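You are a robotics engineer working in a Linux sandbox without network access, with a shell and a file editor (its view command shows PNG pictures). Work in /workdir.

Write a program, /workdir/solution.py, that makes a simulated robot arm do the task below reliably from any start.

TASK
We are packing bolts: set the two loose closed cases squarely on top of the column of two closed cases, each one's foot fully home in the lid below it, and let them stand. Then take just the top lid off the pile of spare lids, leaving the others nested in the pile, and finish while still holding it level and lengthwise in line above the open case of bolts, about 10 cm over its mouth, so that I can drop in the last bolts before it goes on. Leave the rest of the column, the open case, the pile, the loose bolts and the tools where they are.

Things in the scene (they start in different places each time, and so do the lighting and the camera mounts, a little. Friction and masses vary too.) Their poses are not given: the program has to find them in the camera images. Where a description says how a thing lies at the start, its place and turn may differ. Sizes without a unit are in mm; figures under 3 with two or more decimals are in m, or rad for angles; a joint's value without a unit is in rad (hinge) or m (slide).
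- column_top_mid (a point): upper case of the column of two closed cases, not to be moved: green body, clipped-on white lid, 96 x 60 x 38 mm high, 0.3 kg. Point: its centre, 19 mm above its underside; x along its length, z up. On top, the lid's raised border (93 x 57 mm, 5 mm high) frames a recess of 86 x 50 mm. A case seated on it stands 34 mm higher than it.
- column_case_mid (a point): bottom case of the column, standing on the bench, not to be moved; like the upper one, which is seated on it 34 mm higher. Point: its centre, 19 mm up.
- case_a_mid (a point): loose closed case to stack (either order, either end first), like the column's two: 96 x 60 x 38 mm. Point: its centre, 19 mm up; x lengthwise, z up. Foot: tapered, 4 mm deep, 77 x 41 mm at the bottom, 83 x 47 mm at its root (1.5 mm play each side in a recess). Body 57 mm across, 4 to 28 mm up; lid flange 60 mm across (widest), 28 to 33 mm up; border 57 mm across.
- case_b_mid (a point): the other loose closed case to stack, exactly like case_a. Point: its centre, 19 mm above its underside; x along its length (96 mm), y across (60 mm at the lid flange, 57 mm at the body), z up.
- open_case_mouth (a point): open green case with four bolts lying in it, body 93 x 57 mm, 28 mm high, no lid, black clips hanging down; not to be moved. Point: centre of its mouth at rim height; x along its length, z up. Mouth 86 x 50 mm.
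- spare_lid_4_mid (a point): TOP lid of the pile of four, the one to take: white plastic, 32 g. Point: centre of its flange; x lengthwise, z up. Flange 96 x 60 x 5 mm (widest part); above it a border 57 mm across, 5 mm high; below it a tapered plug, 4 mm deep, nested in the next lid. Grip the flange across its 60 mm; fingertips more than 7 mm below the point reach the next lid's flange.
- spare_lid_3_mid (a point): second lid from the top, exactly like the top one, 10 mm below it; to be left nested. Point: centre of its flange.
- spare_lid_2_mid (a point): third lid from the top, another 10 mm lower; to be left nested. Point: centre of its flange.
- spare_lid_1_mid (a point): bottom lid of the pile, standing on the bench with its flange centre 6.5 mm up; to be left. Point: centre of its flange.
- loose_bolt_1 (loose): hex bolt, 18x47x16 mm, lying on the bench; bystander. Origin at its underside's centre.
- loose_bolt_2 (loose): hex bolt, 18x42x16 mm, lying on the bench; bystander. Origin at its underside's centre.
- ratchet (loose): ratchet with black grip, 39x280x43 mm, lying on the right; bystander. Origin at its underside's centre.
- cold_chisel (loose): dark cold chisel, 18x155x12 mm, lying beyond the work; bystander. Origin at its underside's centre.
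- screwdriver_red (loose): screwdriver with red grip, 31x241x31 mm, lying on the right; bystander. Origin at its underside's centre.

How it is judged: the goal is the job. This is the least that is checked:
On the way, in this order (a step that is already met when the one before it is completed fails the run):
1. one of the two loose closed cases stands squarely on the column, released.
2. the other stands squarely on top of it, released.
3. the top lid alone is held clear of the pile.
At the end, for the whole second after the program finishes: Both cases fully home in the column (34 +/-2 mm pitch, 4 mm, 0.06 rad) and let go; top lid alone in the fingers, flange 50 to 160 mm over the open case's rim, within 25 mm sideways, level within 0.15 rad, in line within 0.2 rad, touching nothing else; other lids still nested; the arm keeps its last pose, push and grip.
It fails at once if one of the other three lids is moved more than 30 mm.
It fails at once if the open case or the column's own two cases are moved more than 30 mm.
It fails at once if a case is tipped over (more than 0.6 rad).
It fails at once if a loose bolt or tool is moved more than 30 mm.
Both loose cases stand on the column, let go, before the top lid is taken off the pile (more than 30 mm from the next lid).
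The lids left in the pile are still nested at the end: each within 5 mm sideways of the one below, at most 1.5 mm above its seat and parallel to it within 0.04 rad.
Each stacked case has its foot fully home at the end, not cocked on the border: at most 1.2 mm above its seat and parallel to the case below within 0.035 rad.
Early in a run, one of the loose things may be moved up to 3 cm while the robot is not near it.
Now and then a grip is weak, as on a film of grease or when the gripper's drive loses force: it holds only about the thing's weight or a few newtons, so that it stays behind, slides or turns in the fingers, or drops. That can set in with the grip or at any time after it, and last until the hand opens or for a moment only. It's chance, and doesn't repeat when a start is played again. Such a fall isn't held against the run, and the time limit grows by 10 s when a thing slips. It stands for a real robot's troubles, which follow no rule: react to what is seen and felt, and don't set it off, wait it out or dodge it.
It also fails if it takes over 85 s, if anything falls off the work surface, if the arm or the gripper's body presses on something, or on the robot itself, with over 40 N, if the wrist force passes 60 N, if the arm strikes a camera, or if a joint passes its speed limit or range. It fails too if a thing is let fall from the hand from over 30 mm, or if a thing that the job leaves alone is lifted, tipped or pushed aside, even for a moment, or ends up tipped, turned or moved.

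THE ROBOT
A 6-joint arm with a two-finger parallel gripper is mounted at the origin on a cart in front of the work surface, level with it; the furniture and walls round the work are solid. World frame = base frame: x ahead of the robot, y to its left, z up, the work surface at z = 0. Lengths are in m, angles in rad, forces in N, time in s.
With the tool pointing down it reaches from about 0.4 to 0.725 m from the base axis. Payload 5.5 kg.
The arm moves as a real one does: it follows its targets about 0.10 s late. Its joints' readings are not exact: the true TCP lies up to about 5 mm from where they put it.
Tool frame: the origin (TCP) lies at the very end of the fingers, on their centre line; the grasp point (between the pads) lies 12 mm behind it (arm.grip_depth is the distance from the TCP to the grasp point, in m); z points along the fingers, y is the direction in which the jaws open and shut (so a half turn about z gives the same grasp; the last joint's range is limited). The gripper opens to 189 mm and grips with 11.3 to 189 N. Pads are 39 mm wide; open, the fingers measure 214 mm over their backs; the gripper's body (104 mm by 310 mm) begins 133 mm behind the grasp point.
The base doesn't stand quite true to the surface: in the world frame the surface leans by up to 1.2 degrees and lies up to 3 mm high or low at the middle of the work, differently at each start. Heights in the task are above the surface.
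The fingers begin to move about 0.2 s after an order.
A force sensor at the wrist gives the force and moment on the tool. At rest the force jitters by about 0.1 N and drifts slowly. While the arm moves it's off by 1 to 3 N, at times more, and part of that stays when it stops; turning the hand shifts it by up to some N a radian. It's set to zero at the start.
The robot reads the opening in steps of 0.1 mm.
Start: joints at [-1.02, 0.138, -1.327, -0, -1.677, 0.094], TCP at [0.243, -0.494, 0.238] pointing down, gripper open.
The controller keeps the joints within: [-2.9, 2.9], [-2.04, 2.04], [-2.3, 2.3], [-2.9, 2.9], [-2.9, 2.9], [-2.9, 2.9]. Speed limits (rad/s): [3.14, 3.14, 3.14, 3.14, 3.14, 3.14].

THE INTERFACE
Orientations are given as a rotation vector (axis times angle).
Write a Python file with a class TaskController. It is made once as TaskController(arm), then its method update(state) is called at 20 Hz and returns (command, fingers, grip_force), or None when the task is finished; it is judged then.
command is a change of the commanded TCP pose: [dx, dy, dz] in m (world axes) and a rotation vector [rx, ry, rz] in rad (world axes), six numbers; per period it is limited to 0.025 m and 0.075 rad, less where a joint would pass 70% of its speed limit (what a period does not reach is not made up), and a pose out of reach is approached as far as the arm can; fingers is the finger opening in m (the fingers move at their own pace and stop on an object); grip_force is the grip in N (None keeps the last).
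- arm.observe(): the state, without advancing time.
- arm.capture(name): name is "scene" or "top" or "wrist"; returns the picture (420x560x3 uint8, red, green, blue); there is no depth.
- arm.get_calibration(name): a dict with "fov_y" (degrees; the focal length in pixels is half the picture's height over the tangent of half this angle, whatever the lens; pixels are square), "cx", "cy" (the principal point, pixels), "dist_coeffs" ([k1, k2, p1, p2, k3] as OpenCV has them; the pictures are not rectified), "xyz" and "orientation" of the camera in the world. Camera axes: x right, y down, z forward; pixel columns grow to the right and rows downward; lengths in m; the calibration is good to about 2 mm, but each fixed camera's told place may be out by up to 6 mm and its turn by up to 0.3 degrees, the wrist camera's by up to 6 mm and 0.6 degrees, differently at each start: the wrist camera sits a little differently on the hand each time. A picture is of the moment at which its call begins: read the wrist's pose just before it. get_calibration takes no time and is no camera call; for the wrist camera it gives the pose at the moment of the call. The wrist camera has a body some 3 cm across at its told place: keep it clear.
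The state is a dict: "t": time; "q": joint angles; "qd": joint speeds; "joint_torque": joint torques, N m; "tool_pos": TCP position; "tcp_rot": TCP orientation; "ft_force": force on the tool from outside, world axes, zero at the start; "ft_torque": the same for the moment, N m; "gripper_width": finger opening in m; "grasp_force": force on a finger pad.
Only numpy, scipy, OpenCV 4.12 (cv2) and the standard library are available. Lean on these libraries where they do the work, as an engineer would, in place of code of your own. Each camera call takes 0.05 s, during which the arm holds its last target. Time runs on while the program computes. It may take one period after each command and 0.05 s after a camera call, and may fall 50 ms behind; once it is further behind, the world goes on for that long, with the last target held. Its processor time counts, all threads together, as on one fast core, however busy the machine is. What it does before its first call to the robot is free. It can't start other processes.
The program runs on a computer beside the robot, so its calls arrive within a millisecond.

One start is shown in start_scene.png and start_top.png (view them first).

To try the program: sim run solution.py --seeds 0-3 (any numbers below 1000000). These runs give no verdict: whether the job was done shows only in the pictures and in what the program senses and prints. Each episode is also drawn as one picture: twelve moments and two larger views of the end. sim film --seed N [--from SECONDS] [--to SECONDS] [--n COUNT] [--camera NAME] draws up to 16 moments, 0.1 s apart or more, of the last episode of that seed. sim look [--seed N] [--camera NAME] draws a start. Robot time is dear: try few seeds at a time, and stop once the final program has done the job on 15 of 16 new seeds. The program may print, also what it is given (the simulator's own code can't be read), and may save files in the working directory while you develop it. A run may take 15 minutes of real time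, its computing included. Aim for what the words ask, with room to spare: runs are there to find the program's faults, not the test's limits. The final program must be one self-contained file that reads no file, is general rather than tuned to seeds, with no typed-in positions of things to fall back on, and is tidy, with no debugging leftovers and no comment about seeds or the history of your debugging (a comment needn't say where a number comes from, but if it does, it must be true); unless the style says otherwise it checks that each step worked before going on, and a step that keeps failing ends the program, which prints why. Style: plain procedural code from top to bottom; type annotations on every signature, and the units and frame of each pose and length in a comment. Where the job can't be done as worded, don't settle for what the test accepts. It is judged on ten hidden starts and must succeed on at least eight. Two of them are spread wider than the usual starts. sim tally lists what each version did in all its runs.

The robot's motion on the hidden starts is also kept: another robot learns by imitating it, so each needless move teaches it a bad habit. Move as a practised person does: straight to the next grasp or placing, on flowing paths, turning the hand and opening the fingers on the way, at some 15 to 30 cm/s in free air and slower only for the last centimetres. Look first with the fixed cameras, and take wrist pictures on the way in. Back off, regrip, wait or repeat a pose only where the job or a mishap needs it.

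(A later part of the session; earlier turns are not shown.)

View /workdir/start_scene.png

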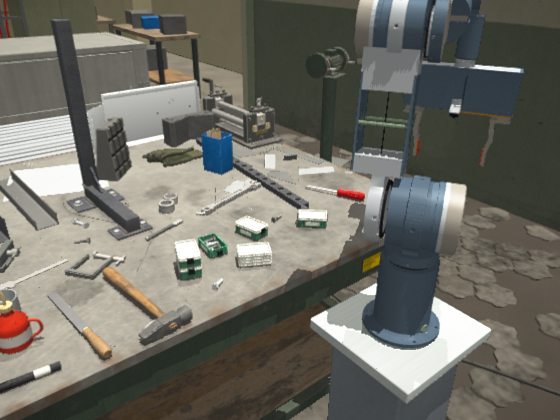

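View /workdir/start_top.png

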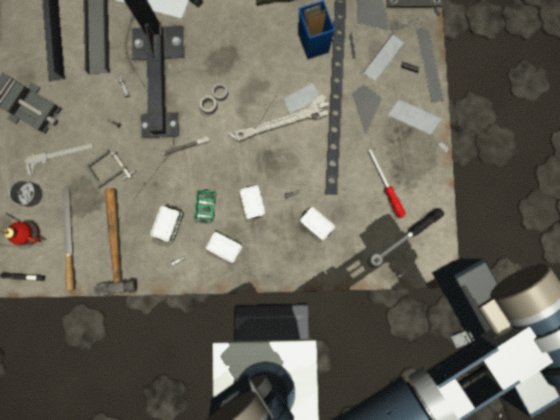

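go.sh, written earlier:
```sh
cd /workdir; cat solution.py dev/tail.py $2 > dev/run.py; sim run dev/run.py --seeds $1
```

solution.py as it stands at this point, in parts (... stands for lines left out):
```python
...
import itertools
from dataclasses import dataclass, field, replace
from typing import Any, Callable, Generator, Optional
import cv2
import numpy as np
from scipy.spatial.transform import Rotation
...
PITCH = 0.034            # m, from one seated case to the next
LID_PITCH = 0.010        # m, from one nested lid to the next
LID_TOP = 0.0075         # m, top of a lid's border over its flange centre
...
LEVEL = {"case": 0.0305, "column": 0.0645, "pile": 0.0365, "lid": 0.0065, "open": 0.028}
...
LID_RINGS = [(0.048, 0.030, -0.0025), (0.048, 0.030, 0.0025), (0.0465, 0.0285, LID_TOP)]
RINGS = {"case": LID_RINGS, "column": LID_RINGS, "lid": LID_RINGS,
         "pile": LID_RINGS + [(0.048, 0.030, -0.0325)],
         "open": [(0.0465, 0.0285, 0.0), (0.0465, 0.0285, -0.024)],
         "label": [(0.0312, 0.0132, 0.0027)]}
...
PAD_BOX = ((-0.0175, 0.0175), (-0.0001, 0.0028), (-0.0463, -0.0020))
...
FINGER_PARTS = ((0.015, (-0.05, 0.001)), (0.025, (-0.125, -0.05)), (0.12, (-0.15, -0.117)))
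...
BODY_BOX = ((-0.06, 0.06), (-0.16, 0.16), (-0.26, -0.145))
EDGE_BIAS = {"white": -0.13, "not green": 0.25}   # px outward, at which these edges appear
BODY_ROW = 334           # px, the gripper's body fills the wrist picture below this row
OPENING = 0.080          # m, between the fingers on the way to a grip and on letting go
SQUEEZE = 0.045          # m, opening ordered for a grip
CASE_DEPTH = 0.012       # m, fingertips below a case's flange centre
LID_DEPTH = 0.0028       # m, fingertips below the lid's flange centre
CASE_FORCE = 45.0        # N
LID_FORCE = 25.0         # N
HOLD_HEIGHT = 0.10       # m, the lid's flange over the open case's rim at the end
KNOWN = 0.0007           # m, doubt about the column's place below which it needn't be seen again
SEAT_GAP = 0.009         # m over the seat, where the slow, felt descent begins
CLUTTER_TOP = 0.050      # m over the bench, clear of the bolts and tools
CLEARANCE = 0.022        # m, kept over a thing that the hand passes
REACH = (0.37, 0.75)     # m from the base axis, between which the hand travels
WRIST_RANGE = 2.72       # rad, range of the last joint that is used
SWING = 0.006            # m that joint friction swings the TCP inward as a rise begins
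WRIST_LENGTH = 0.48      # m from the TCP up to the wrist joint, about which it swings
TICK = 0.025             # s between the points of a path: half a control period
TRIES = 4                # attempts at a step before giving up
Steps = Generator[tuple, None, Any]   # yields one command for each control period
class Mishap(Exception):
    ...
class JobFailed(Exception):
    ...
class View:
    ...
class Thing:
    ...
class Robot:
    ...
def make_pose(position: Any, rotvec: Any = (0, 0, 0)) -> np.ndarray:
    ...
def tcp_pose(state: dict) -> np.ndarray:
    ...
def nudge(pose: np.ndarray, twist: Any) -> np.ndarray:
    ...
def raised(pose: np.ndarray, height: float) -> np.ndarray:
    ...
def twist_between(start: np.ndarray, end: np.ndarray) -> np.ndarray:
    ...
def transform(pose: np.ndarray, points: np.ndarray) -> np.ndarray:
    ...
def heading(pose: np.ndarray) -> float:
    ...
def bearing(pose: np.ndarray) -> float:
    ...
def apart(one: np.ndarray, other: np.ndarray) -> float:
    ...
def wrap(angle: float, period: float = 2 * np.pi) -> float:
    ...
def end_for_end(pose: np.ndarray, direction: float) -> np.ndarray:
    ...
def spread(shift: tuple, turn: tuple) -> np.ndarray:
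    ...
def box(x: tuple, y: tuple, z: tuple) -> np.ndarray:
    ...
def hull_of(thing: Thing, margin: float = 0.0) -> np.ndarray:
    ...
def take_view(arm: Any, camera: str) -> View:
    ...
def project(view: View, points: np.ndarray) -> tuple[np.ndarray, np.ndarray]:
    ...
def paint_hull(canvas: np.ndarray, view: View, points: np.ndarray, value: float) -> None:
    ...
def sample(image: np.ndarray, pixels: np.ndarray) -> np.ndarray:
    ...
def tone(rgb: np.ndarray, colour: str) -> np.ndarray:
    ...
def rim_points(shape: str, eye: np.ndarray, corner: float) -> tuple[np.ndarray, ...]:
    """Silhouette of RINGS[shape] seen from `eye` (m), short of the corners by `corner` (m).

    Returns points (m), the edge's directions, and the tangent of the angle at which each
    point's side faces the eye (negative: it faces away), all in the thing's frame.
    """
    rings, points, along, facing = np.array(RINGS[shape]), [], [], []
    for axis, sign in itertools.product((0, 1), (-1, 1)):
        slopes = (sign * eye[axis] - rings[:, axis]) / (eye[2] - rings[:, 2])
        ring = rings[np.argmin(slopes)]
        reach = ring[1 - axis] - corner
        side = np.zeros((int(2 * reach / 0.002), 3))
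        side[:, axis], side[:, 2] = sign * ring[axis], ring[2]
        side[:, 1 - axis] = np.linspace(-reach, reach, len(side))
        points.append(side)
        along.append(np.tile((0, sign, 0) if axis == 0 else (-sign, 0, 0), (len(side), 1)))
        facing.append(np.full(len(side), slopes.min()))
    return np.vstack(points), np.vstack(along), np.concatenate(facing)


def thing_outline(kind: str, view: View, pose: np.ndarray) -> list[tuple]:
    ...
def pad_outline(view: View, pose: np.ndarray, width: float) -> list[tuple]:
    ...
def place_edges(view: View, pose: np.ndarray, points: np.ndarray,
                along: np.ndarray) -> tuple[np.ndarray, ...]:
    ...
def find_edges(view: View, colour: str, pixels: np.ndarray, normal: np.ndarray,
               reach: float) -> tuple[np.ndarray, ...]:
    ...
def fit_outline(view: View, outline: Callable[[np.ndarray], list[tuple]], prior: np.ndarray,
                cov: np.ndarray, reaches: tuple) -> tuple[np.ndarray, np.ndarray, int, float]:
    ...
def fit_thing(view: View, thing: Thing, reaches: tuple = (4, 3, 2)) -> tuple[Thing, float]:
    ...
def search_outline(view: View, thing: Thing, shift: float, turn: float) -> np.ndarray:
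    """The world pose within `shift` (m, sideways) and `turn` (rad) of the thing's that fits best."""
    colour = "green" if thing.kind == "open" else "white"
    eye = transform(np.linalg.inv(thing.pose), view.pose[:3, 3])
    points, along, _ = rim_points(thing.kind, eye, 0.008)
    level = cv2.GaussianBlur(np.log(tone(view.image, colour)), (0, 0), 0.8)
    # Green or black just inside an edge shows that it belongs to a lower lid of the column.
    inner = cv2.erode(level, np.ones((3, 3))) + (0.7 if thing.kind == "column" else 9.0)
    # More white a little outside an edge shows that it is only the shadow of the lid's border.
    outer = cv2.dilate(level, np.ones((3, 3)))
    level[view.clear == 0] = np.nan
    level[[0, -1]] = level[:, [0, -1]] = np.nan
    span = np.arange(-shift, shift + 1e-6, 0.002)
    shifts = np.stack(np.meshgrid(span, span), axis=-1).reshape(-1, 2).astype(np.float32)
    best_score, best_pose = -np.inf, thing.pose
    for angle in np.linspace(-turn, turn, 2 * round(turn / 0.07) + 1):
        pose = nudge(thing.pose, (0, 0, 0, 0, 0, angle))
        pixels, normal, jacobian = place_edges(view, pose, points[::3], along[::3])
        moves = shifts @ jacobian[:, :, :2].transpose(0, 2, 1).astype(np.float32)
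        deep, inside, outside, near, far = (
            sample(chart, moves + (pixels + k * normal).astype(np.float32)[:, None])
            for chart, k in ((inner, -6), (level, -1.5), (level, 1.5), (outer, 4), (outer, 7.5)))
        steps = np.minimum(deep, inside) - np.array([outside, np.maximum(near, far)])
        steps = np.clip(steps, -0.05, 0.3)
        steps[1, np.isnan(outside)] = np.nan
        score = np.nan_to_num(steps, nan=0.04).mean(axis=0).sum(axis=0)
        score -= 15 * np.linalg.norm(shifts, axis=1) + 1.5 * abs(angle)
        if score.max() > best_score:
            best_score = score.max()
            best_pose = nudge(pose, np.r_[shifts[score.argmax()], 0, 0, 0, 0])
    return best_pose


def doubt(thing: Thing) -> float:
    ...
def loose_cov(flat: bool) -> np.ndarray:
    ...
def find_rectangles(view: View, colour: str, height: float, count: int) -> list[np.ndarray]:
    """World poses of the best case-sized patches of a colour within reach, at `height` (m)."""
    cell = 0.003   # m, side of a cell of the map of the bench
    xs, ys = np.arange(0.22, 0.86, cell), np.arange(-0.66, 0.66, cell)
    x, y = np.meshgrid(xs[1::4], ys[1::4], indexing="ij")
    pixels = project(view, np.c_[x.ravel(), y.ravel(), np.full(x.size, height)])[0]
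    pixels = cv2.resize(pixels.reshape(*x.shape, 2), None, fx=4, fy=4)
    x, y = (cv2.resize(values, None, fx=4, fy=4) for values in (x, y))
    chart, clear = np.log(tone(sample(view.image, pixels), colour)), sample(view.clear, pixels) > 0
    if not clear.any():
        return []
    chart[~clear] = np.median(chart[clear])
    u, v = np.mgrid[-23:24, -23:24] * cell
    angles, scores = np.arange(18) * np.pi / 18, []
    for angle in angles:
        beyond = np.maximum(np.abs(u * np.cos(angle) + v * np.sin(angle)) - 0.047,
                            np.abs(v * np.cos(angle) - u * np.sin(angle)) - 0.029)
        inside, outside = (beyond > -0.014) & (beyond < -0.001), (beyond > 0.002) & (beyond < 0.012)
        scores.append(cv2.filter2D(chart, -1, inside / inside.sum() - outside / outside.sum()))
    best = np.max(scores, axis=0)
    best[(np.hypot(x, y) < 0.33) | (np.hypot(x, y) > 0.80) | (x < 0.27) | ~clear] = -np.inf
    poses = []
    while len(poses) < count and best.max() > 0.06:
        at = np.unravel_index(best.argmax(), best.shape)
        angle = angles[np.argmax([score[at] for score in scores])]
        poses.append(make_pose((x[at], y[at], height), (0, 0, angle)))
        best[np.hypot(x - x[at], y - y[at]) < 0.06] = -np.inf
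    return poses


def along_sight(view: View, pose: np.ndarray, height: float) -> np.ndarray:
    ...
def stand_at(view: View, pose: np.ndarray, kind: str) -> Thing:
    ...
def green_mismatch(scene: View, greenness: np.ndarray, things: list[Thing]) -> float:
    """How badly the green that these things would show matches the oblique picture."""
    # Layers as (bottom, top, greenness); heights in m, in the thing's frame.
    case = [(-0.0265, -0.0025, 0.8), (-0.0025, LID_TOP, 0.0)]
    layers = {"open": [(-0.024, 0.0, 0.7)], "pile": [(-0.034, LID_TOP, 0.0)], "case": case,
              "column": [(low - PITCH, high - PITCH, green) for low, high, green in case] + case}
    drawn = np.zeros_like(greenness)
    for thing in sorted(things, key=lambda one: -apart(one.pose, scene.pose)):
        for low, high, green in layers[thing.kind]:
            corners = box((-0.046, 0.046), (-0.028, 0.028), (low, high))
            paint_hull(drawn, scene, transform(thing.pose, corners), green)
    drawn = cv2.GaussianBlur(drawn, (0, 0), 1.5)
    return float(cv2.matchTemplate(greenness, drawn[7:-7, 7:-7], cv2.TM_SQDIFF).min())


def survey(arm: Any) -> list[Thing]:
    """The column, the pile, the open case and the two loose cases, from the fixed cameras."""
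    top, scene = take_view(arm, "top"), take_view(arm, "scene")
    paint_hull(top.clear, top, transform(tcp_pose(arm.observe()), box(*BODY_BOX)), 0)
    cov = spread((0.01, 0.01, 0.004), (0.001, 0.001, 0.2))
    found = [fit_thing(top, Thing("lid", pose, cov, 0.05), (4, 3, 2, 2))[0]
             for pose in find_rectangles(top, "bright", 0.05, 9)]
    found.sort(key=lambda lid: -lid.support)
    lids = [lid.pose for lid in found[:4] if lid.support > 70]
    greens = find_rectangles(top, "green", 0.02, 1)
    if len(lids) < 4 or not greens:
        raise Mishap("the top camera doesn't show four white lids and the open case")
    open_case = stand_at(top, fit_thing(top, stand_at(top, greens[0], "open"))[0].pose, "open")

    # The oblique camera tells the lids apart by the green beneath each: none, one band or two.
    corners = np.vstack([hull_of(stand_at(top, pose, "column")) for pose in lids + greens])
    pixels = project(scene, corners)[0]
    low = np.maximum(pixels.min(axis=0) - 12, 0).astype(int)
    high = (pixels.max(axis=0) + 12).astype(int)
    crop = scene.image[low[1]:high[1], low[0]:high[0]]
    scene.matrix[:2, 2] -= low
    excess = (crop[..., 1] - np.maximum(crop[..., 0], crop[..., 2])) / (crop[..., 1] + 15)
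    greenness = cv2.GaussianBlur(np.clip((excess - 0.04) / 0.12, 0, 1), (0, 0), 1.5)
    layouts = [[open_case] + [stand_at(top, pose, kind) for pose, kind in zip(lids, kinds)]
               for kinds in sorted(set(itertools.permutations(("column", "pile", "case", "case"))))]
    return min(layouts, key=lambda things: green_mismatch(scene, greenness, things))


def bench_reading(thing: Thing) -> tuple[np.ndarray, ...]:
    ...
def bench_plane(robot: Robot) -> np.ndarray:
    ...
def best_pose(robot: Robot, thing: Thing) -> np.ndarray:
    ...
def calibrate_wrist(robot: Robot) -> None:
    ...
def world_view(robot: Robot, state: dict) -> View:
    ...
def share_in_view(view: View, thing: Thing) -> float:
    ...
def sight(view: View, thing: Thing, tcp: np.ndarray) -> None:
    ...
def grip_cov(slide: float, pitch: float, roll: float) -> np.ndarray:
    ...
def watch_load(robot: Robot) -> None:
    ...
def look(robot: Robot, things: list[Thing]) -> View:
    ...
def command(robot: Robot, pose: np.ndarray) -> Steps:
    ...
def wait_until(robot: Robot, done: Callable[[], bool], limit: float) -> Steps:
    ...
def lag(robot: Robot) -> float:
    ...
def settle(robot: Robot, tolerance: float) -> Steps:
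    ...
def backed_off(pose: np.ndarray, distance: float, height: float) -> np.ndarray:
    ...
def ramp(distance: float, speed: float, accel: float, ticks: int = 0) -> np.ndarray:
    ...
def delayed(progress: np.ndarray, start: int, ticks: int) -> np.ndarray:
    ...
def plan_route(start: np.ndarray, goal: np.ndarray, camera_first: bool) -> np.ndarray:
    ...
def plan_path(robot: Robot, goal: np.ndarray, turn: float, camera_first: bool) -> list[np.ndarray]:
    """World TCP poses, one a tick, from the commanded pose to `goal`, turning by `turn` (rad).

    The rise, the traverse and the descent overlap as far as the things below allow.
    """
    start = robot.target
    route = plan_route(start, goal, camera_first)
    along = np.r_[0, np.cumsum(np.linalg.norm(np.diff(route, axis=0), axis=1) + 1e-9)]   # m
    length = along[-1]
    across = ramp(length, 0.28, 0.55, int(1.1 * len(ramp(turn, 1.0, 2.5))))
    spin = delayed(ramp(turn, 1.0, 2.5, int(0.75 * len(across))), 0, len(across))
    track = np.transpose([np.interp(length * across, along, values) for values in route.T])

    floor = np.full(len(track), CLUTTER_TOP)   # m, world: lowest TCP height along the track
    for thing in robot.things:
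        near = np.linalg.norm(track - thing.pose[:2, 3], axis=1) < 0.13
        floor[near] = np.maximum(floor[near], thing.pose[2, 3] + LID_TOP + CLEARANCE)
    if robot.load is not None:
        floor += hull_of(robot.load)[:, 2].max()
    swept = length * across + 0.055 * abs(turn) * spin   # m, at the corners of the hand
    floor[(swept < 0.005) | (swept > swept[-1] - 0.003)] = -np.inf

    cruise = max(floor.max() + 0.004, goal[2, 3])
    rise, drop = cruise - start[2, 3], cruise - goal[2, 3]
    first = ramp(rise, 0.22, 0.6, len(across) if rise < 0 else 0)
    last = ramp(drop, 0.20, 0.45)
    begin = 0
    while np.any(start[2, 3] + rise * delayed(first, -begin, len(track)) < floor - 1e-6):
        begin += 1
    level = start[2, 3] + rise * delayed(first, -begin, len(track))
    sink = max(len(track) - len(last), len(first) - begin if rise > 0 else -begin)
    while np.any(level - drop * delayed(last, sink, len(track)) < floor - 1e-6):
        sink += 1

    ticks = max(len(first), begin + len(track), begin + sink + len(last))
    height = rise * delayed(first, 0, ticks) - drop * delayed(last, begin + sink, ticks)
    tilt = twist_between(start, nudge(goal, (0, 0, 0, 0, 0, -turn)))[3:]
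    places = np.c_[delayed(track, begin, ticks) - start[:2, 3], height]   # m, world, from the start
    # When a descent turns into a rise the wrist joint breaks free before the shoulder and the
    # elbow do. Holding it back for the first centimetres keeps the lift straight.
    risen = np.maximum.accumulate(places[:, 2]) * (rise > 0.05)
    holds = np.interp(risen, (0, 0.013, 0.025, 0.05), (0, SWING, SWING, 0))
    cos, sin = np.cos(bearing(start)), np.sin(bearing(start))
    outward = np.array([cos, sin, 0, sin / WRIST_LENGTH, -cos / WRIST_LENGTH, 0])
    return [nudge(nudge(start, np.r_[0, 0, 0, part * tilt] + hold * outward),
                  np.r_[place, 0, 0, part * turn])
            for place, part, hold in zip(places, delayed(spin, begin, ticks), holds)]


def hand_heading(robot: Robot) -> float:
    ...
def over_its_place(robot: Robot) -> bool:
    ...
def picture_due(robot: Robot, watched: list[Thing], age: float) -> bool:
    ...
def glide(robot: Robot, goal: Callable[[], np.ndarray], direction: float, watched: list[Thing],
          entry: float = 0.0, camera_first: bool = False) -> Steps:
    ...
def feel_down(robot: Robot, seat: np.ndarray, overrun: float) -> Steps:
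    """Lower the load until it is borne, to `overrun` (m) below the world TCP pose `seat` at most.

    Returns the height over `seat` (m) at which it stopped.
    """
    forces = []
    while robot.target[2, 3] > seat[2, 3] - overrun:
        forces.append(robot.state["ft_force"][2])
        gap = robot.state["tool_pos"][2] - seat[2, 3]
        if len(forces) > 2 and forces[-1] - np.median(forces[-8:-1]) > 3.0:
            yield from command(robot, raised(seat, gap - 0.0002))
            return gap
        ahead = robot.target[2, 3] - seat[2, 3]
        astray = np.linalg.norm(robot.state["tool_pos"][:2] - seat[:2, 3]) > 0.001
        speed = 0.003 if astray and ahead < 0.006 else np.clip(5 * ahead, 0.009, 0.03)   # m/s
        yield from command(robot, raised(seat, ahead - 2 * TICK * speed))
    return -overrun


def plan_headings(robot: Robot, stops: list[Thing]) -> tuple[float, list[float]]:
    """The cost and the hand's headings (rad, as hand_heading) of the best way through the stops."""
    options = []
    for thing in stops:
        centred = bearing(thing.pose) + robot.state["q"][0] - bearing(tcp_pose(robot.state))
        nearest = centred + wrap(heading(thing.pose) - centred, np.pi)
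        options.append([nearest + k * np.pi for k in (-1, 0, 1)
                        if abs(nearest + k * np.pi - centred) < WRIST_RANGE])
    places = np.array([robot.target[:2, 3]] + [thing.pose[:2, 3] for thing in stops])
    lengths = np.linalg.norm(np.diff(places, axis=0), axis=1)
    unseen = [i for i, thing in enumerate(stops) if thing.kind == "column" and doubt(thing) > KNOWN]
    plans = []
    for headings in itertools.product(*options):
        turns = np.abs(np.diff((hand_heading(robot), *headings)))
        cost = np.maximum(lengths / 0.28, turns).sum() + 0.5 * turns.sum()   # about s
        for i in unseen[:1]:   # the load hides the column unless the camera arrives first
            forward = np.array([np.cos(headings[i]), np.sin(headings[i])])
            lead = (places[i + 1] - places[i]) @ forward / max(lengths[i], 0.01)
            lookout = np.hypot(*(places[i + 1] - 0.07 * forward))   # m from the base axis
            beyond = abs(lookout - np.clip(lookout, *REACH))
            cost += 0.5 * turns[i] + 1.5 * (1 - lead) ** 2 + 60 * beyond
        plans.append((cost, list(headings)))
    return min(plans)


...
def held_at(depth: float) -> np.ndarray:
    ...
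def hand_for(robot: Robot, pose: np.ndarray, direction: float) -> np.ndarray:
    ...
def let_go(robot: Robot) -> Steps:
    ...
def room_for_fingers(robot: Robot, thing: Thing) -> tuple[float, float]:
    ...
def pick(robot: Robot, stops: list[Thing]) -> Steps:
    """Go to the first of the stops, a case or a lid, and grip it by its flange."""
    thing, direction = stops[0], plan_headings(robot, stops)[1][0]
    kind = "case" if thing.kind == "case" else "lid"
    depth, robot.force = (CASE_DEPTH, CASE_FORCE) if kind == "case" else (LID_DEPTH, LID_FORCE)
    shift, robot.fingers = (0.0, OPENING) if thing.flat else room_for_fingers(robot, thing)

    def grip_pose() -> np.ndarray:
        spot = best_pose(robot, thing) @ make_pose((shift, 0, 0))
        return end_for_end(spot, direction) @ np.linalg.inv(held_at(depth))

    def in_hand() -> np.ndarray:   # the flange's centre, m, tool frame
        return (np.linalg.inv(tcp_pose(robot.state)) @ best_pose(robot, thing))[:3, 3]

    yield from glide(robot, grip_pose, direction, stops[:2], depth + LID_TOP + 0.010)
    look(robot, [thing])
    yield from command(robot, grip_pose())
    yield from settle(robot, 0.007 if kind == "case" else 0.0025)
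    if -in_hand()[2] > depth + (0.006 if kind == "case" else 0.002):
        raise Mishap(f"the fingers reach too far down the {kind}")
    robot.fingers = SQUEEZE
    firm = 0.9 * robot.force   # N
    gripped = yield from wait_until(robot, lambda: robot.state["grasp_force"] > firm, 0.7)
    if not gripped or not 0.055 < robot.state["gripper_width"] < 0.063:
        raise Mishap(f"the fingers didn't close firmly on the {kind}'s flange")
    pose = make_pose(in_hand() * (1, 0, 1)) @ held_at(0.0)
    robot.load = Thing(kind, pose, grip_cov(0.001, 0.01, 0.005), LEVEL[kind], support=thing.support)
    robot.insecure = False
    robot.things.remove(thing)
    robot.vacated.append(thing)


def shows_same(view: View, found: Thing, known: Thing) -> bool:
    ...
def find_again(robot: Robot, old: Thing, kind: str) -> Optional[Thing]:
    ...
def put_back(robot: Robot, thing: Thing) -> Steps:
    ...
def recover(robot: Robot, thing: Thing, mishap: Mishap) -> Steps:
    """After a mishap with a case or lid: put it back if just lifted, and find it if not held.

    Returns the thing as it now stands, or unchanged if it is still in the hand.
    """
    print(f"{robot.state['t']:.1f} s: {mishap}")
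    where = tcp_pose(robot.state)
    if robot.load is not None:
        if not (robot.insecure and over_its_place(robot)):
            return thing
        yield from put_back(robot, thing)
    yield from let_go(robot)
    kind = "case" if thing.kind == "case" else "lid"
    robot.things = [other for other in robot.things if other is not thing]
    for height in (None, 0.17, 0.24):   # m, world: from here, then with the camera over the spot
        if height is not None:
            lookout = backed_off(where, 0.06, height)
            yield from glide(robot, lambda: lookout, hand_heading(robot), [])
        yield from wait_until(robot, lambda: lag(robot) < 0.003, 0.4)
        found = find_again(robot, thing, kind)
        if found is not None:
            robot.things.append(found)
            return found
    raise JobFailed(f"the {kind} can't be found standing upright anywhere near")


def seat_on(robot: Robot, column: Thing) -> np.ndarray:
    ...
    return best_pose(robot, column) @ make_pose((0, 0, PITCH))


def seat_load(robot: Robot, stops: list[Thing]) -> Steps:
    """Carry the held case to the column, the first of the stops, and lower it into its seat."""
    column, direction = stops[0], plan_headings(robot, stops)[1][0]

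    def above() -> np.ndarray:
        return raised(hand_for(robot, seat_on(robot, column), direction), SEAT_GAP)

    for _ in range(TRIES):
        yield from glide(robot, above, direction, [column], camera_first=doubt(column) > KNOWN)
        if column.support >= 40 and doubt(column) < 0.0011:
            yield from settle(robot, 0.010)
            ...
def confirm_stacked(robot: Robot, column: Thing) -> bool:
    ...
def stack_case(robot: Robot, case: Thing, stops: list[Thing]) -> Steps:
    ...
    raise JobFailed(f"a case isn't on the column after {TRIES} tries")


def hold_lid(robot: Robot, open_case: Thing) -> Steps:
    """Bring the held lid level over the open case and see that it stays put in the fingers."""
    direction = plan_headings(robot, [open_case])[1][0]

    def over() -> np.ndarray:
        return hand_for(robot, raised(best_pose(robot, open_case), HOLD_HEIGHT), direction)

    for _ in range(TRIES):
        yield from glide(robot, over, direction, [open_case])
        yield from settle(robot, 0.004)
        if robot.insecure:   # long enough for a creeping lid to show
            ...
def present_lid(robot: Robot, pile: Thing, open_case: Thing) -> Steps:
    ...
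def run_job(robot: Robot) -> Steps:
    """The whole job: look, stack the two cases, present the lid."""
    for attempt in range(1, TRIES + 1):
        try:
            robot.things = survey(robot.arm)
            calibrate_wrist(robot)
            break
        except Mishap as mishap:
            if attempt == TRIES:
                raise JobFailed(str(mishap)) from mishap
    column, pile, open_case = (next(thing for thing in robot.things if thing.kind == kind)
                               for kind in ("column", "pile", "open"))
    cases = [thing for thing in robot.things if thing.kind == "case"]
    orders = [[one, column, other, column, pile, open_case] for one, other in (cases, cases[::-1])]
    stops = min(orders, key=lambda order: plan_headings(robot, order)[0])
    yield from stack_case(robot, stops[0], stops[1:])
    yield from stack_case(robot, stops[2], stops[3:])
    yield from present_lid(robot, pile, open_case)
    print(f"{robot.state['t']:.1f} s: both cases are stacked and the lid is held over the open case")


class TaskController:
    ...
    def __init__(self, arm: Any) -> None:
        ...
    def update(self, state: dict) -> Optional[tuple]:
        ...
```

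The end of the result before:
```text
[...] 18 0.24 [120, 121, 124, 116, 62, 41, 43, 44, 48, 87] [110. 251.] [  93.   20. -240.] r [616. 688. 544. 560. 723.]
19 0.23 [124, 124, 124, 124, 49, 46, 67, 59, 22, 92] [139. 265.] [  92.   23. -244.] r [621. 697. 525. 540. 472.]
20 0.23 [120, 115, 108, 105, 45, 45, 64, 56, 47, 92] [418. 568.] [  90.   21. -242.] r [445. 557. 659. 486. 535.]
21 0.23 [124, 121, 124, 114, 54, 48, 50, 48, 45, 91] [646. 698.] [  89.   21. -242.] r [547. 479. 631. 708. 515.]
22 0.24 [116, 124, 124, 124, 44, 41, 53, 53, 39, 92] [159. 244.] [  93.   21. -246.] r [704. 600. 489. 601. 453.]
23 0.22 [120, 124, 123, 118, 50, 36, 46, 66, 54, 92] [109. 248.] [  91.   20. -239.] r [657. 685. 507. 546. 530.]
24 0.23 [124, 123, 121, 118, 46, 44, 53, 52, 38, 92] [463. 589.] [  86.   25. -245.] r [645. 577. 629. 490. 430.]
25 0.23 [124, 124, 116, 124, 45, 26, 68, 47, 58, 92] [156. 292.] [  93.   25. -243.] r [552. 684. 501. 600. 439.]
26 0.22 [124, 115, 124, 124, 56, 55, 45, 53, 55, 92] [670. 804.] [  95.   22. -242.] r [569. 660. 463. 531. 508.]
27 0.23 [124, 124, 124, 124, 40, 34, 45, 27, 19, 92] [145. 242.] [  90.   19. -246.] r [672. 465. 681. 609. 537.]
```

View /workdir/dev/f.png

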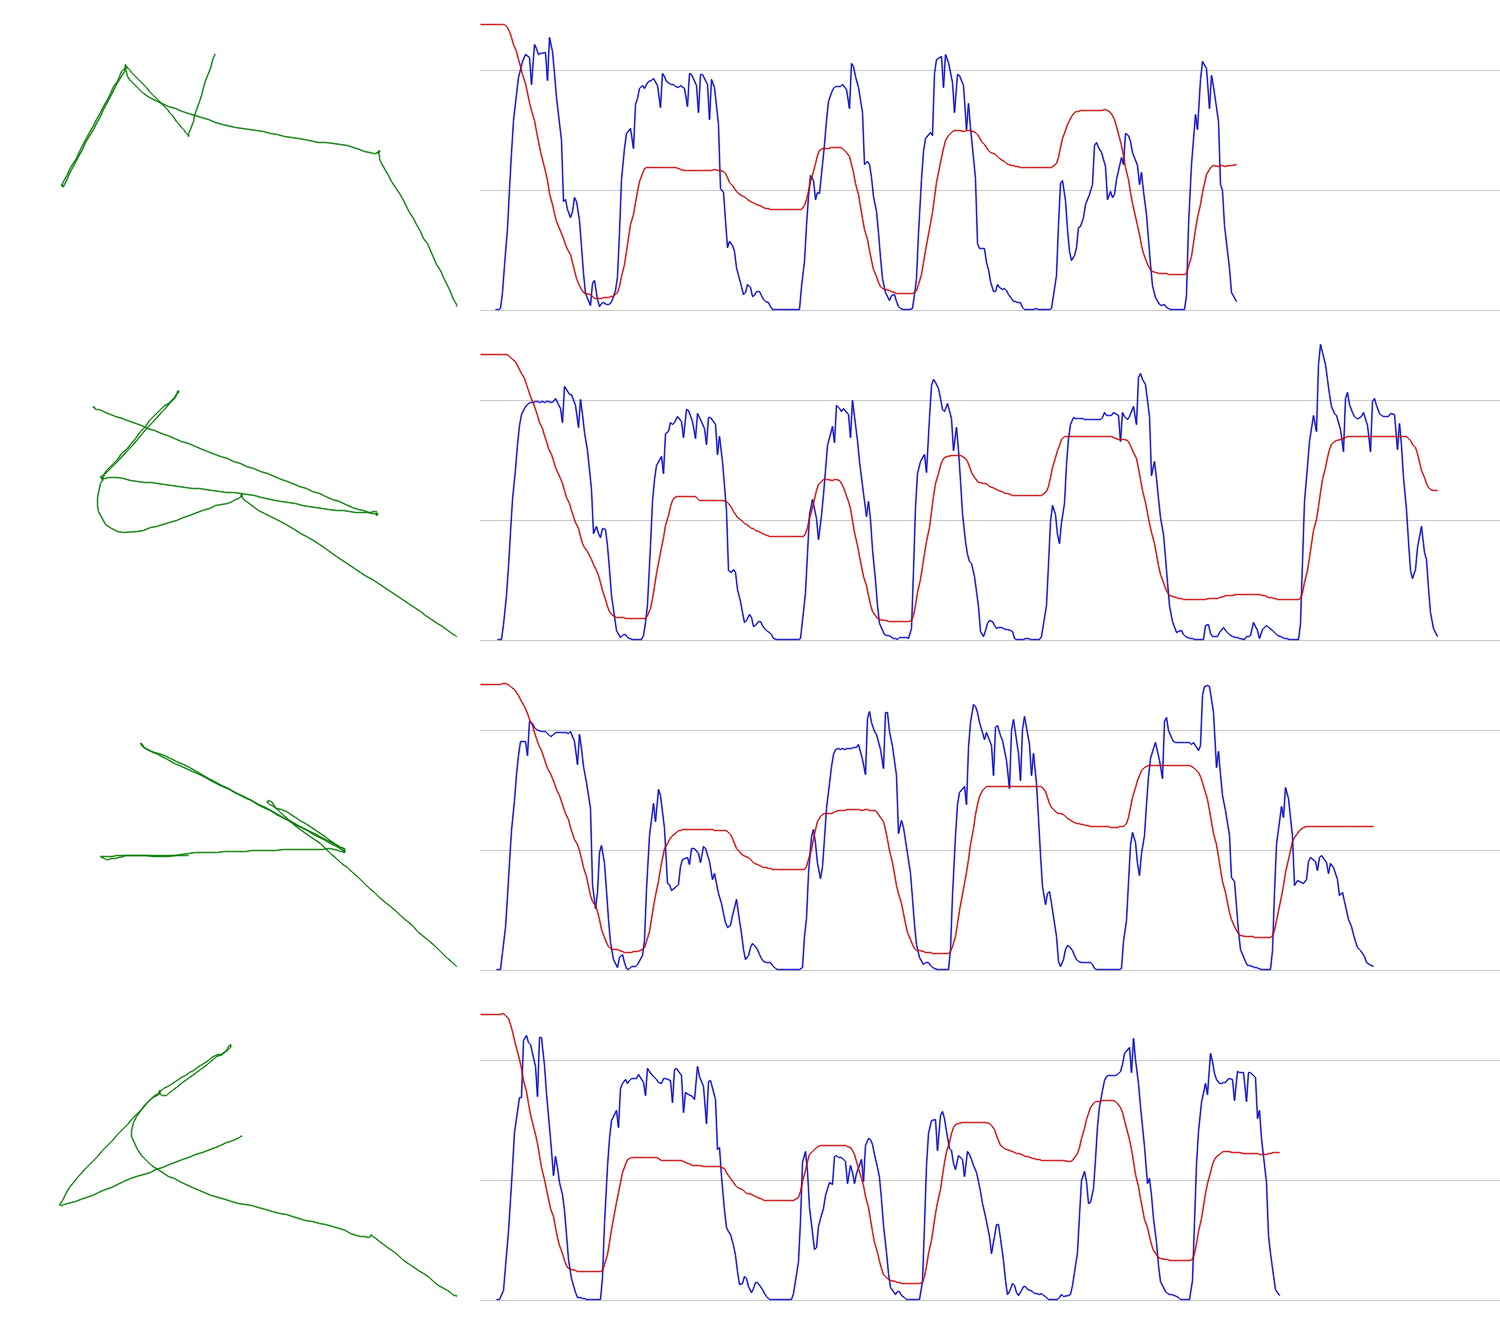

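```bash
cd /workdir && python3 - <<'EOF'
s=open('solution.py').read()
def rep(a,b,n=1):
    global s
    assert s.count(a)==n,(s.count(a),a); s=s.replace(a,b)
rep('''"""The world pose within `shift` (m, sideways) and `turn` (rad) of the thing's that fits best."""''','''"""The best fitting world pose within `shift` (m, sideways) and `turn` (rad) of the thing's."""''')
rep("both cases are stacked and the lid is held over the open case","both cases are stacked and the lid is over the open case")
rep("ramp(length, 0.28, 0.55,","ramp(length, SPEED, 0.55,")
rep("lengths / 0.28","lengths / SPEED")
rep("TICK = ","SPEED = 0.26             # m/s, sideways in free air\nTICK = ")
rep('''    rings, points, along, facing''','''    rings, points, along, facing''')
rep('''    layers = {"open"''','''    layers = {"open"''')
rep('''    cov = spread((0.01, 0.01, 0.004), (0.001, 0.001, 0.2))
''','''    cov = spread((0.01, 0.01, 0.004), (0.001, 0.001, 0.2))
    height = 0.05   # m, world: midway between the lowest lid and the highest
''')
rep('''Thing("lid", pose, cov, 0.05)''','''Thing("lid", pose, cov, height)''')
rep('''find_rectangles(top, "bright", 0.05, 9)''','''find_rectangles(top, "bright", height, 9)''')
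rep('''    xs, ys = np.arange(0.22, 0.86, cell), np.arange(-0.66, 0.66, cell)
''','''    xs, ys = np.arange(0.22, 0.86, cell), np.arange(-0.66, 0.66, cell)   # m, world
''')
rep('''    rise, drop = cruise - start[2, 3], cruise - goal[2, 3]
''','''    rise, drop = cruise - start[2, 3], cruise - goal[2, 3]   # m, to and from that world height
''')
rep('''        gap = robot.state["tool_pos"][2] - seat[2, 3]
''','''        gap = robot.state["tool_pos"][2] - seat[2, 3]   # m over the seat, as measured
''')
rep('''        ahead = robot.target[2, 3] - seat[2, 3]
''','''        ahead = robot.target[2, 3] - seat[2, 3]   # m over the seat, as commanded
''')
rep('''    def grip_pose() -> np.ndarray:
''','''    def grip_pose() -> np.ndarray:   # the TCP pose for the grip, world
''')
rep('''    def above() -> np.ndarray:
''','''    def above() -> np.ndarray:   # the TCP pose from which the seat is felt for, world
''')
rep('''    def over() -> np.ndarray:
''','''    def over() -> np.ndarray:   # the final TCP pose, world
''')
rep('''    pose = make_pose(in_hand() * (1, 0, 1)) @ held_at(0.0)
''','''    pose = make_pose(in_hand() * (1, 0, 1)) @ held_at(0.0)   # tool frame; the jaws centre it
''')
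rep('''    where = tcp_pose(robot.state)
''','''    where = tcp_pose(robot.state)   # world
''')
open('solution.py','w').write(s)
EOF
sim run solution.py --seeds 100-103
```

```text
seed 100: ran (16.7 s, 0.2 s of it while the program computed)
  peaks (forces smoothed over 0.04 s; joint_speed as a share of its limit): {'wrist_N': 25.55, 'joint_speed': 0.38}
  printed:
    9.1 s: the case stopped 4.4 mm over its seat
    11.7 s: the case stopped 3.3 mm over its seat
    14.3 s: the case stopped 4.0 mm over its seat
    15.4 s: stopped: the case doesn't go home in the column
seed 101: ran (19.04 s, 0.24 s of it while the program computed)
  peaks (forces smoothed over 0.04 s; joint_speed as a share of its limit): {'wrist_N': 11.07, 'joint_speed': 0.39}
  printed:
    17.7 s: both cases are stacked and the lid is over the open case
seed 102: ran (19.45 s, 0.2 s of it while the program computed)
  peaks (forces smoothed over 0.04 s; joint_speed as a share of its limit): {'wrist_N': 13.76, 'joint_speed': 0.24}
  printed:
    18.1 s: both cases are stacked and the lid is over the open case
seed 103: ran (21.45 s, 0.2 s of it while the program computed)
  peaks (forces smoothed over 0.04 s; joint_speed as a share of its limit): {'wrist_N': 12.54, 'joint_speed': 0.48}
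  printed:
    20.1 s: both cases are stacked and the lid is over the open case
seed 100 drawn, picture: /workdir/pics/film_59_100.png
seed 101 drawn, picture: /workdir/pics/film_59_101.png
seed 102 drawn, picture: /workdir/pics/film_59_102.png
seed 103 drawn, picture: /workdir/pics/film_59_103.png
4 run
```

View /workdir/pics/film_59_100.png

```bash
cd /workdir && sim film --seed 100 --from 1.5 --to 9.5 --n 16 --camera wrist; bash dev/go.sh 100
```

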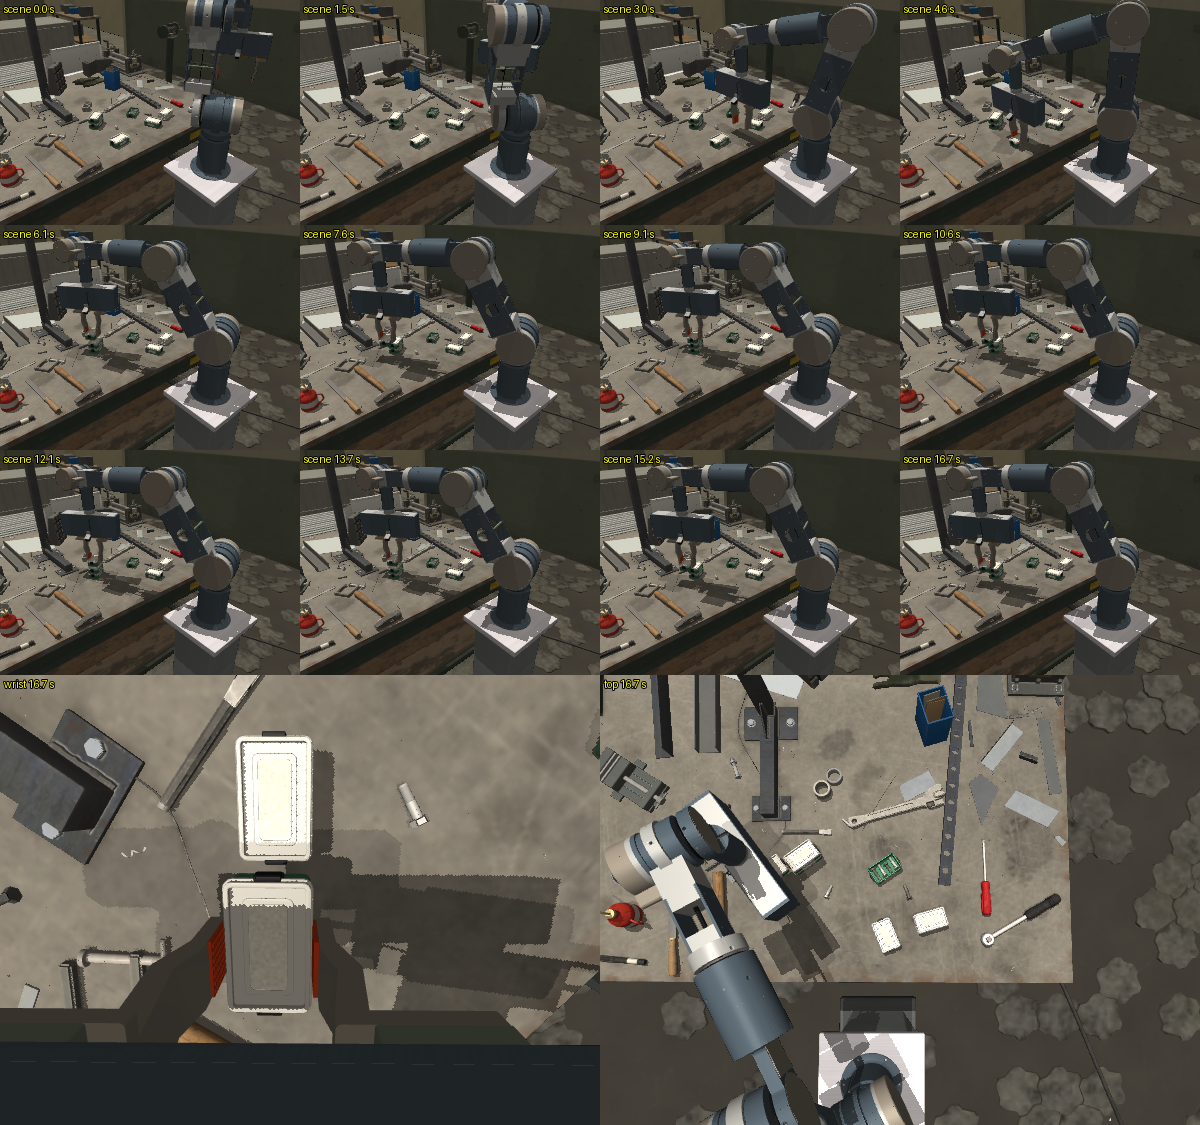

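```text
picture: /workdir/pics/part_2_100.png
seed 100: ran (35.86 s, 1.06 s of it while the program computed)
  peaks (forces smoothed over 0.04 s; joint_speed as a share of its limit): {'wrist_N': 20.01, 'joint_speed': 0.48}
  printed:
    4.56 GRIP case [432.4 212.5  27.4   0.3   0.4  97.4] best z 27.4 w 59.6
    9.06 GAP 4.88 F [-1.3  3.5 18. ] lat [0.7 0.6] load [  0.2   0.  -11.7   0.   -0.    0. ]
    9.1 s: the case stopped 4.6 mm over its seat
    11.76 GAP 2.67 F [-1.1  3.5 14.6] lat [0.5 0.8] load [  0.2   0.  -11.7   0.   -0.    0. ]
    12.21 CONFIRM True [ 0.1  0.   2.7 -0.9 -0.2  0.3]
    15.32 GRIP case [441.8 -42.5  27.    1.2   0.5  22.8] best z 27.3 w 59.6
    20.18 GAP 3.28 F [-4.1  1.4 20.8] lat [-0.   0.7] load [  0.2   0.  -11.4   0.   -0.    0. ]
    20.2 s: the case stopped 3.3 mm over its seat
    20.82 INSECURE [ -0.9  -0.2 -10.2  -1.4   0.7  -0.1] g 45
    21.88 INSECURE [  1.1  -0.2 -10.9   3.    0.4  -0.3] g 45
    22.12 INSECURE [  0.2  -0.2 -10.6   0.9   0.3  -0.4] g 45
    23.07 GAP 2.32 F [-2.8  2.1 17.1] lat [0.5 0.2] load [  0.2  -0.2 -10.6   0.9   0.3  -0.4]
    23.52 CONFIRM False [ -0.6  -0.2 -34.6   0.1  -0.2  -0. ]
    23.5 s: the case isn't seen to sit home
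    24.68 RECOVERED case [683.  209.2 124.9   3.8  -1.5 127.4] 92 
    24.68 CONFIRM False [ -0.6  -0.2 -34.6   0.1  -0.2  -0. ]
    26.59 GRIP case [682.6 209.6 125.7   0.9   0.4 126.8] best z 125.7 w 59.6
    27.49 GAP 4.29 F [-1.4  1.9  1.8] lat [ 1.1 -0.2] load [ -0.7   0.  -12.2   0.   -0.    0. ]
    27.5 s: the case stopped 3.9 mm over its seat
    27.5 s: the grip on the case is weak
    29.31 RECOVERED case [682.9 209.1 125.1   1.    0.4 126.9] 88 
    29.31 CONFIRM True [ 0.4  0.   2.  -0.   1.8  0. ]
    32.46 GRIP pile [ 487.9 -180.1   39.3    0.6    0.5  106.5] best z 38.2 w 59.6
    33.41 INSECURE [-2.8 -0.1  0.6 -0.1  0.2 -0.1] g 25
    34.6 s: both cases are stacked and the lid is over the open case
    34.56 END load [-2.8 -0.1  0.6 -0.1  0.2 -0.1] classes [212.6 325.5] open seen [62]
    /workdir/dev/log_226070572.pkl
seed 100 drawn, picture: /workdir/pics/film_60_100.png
1 run
```

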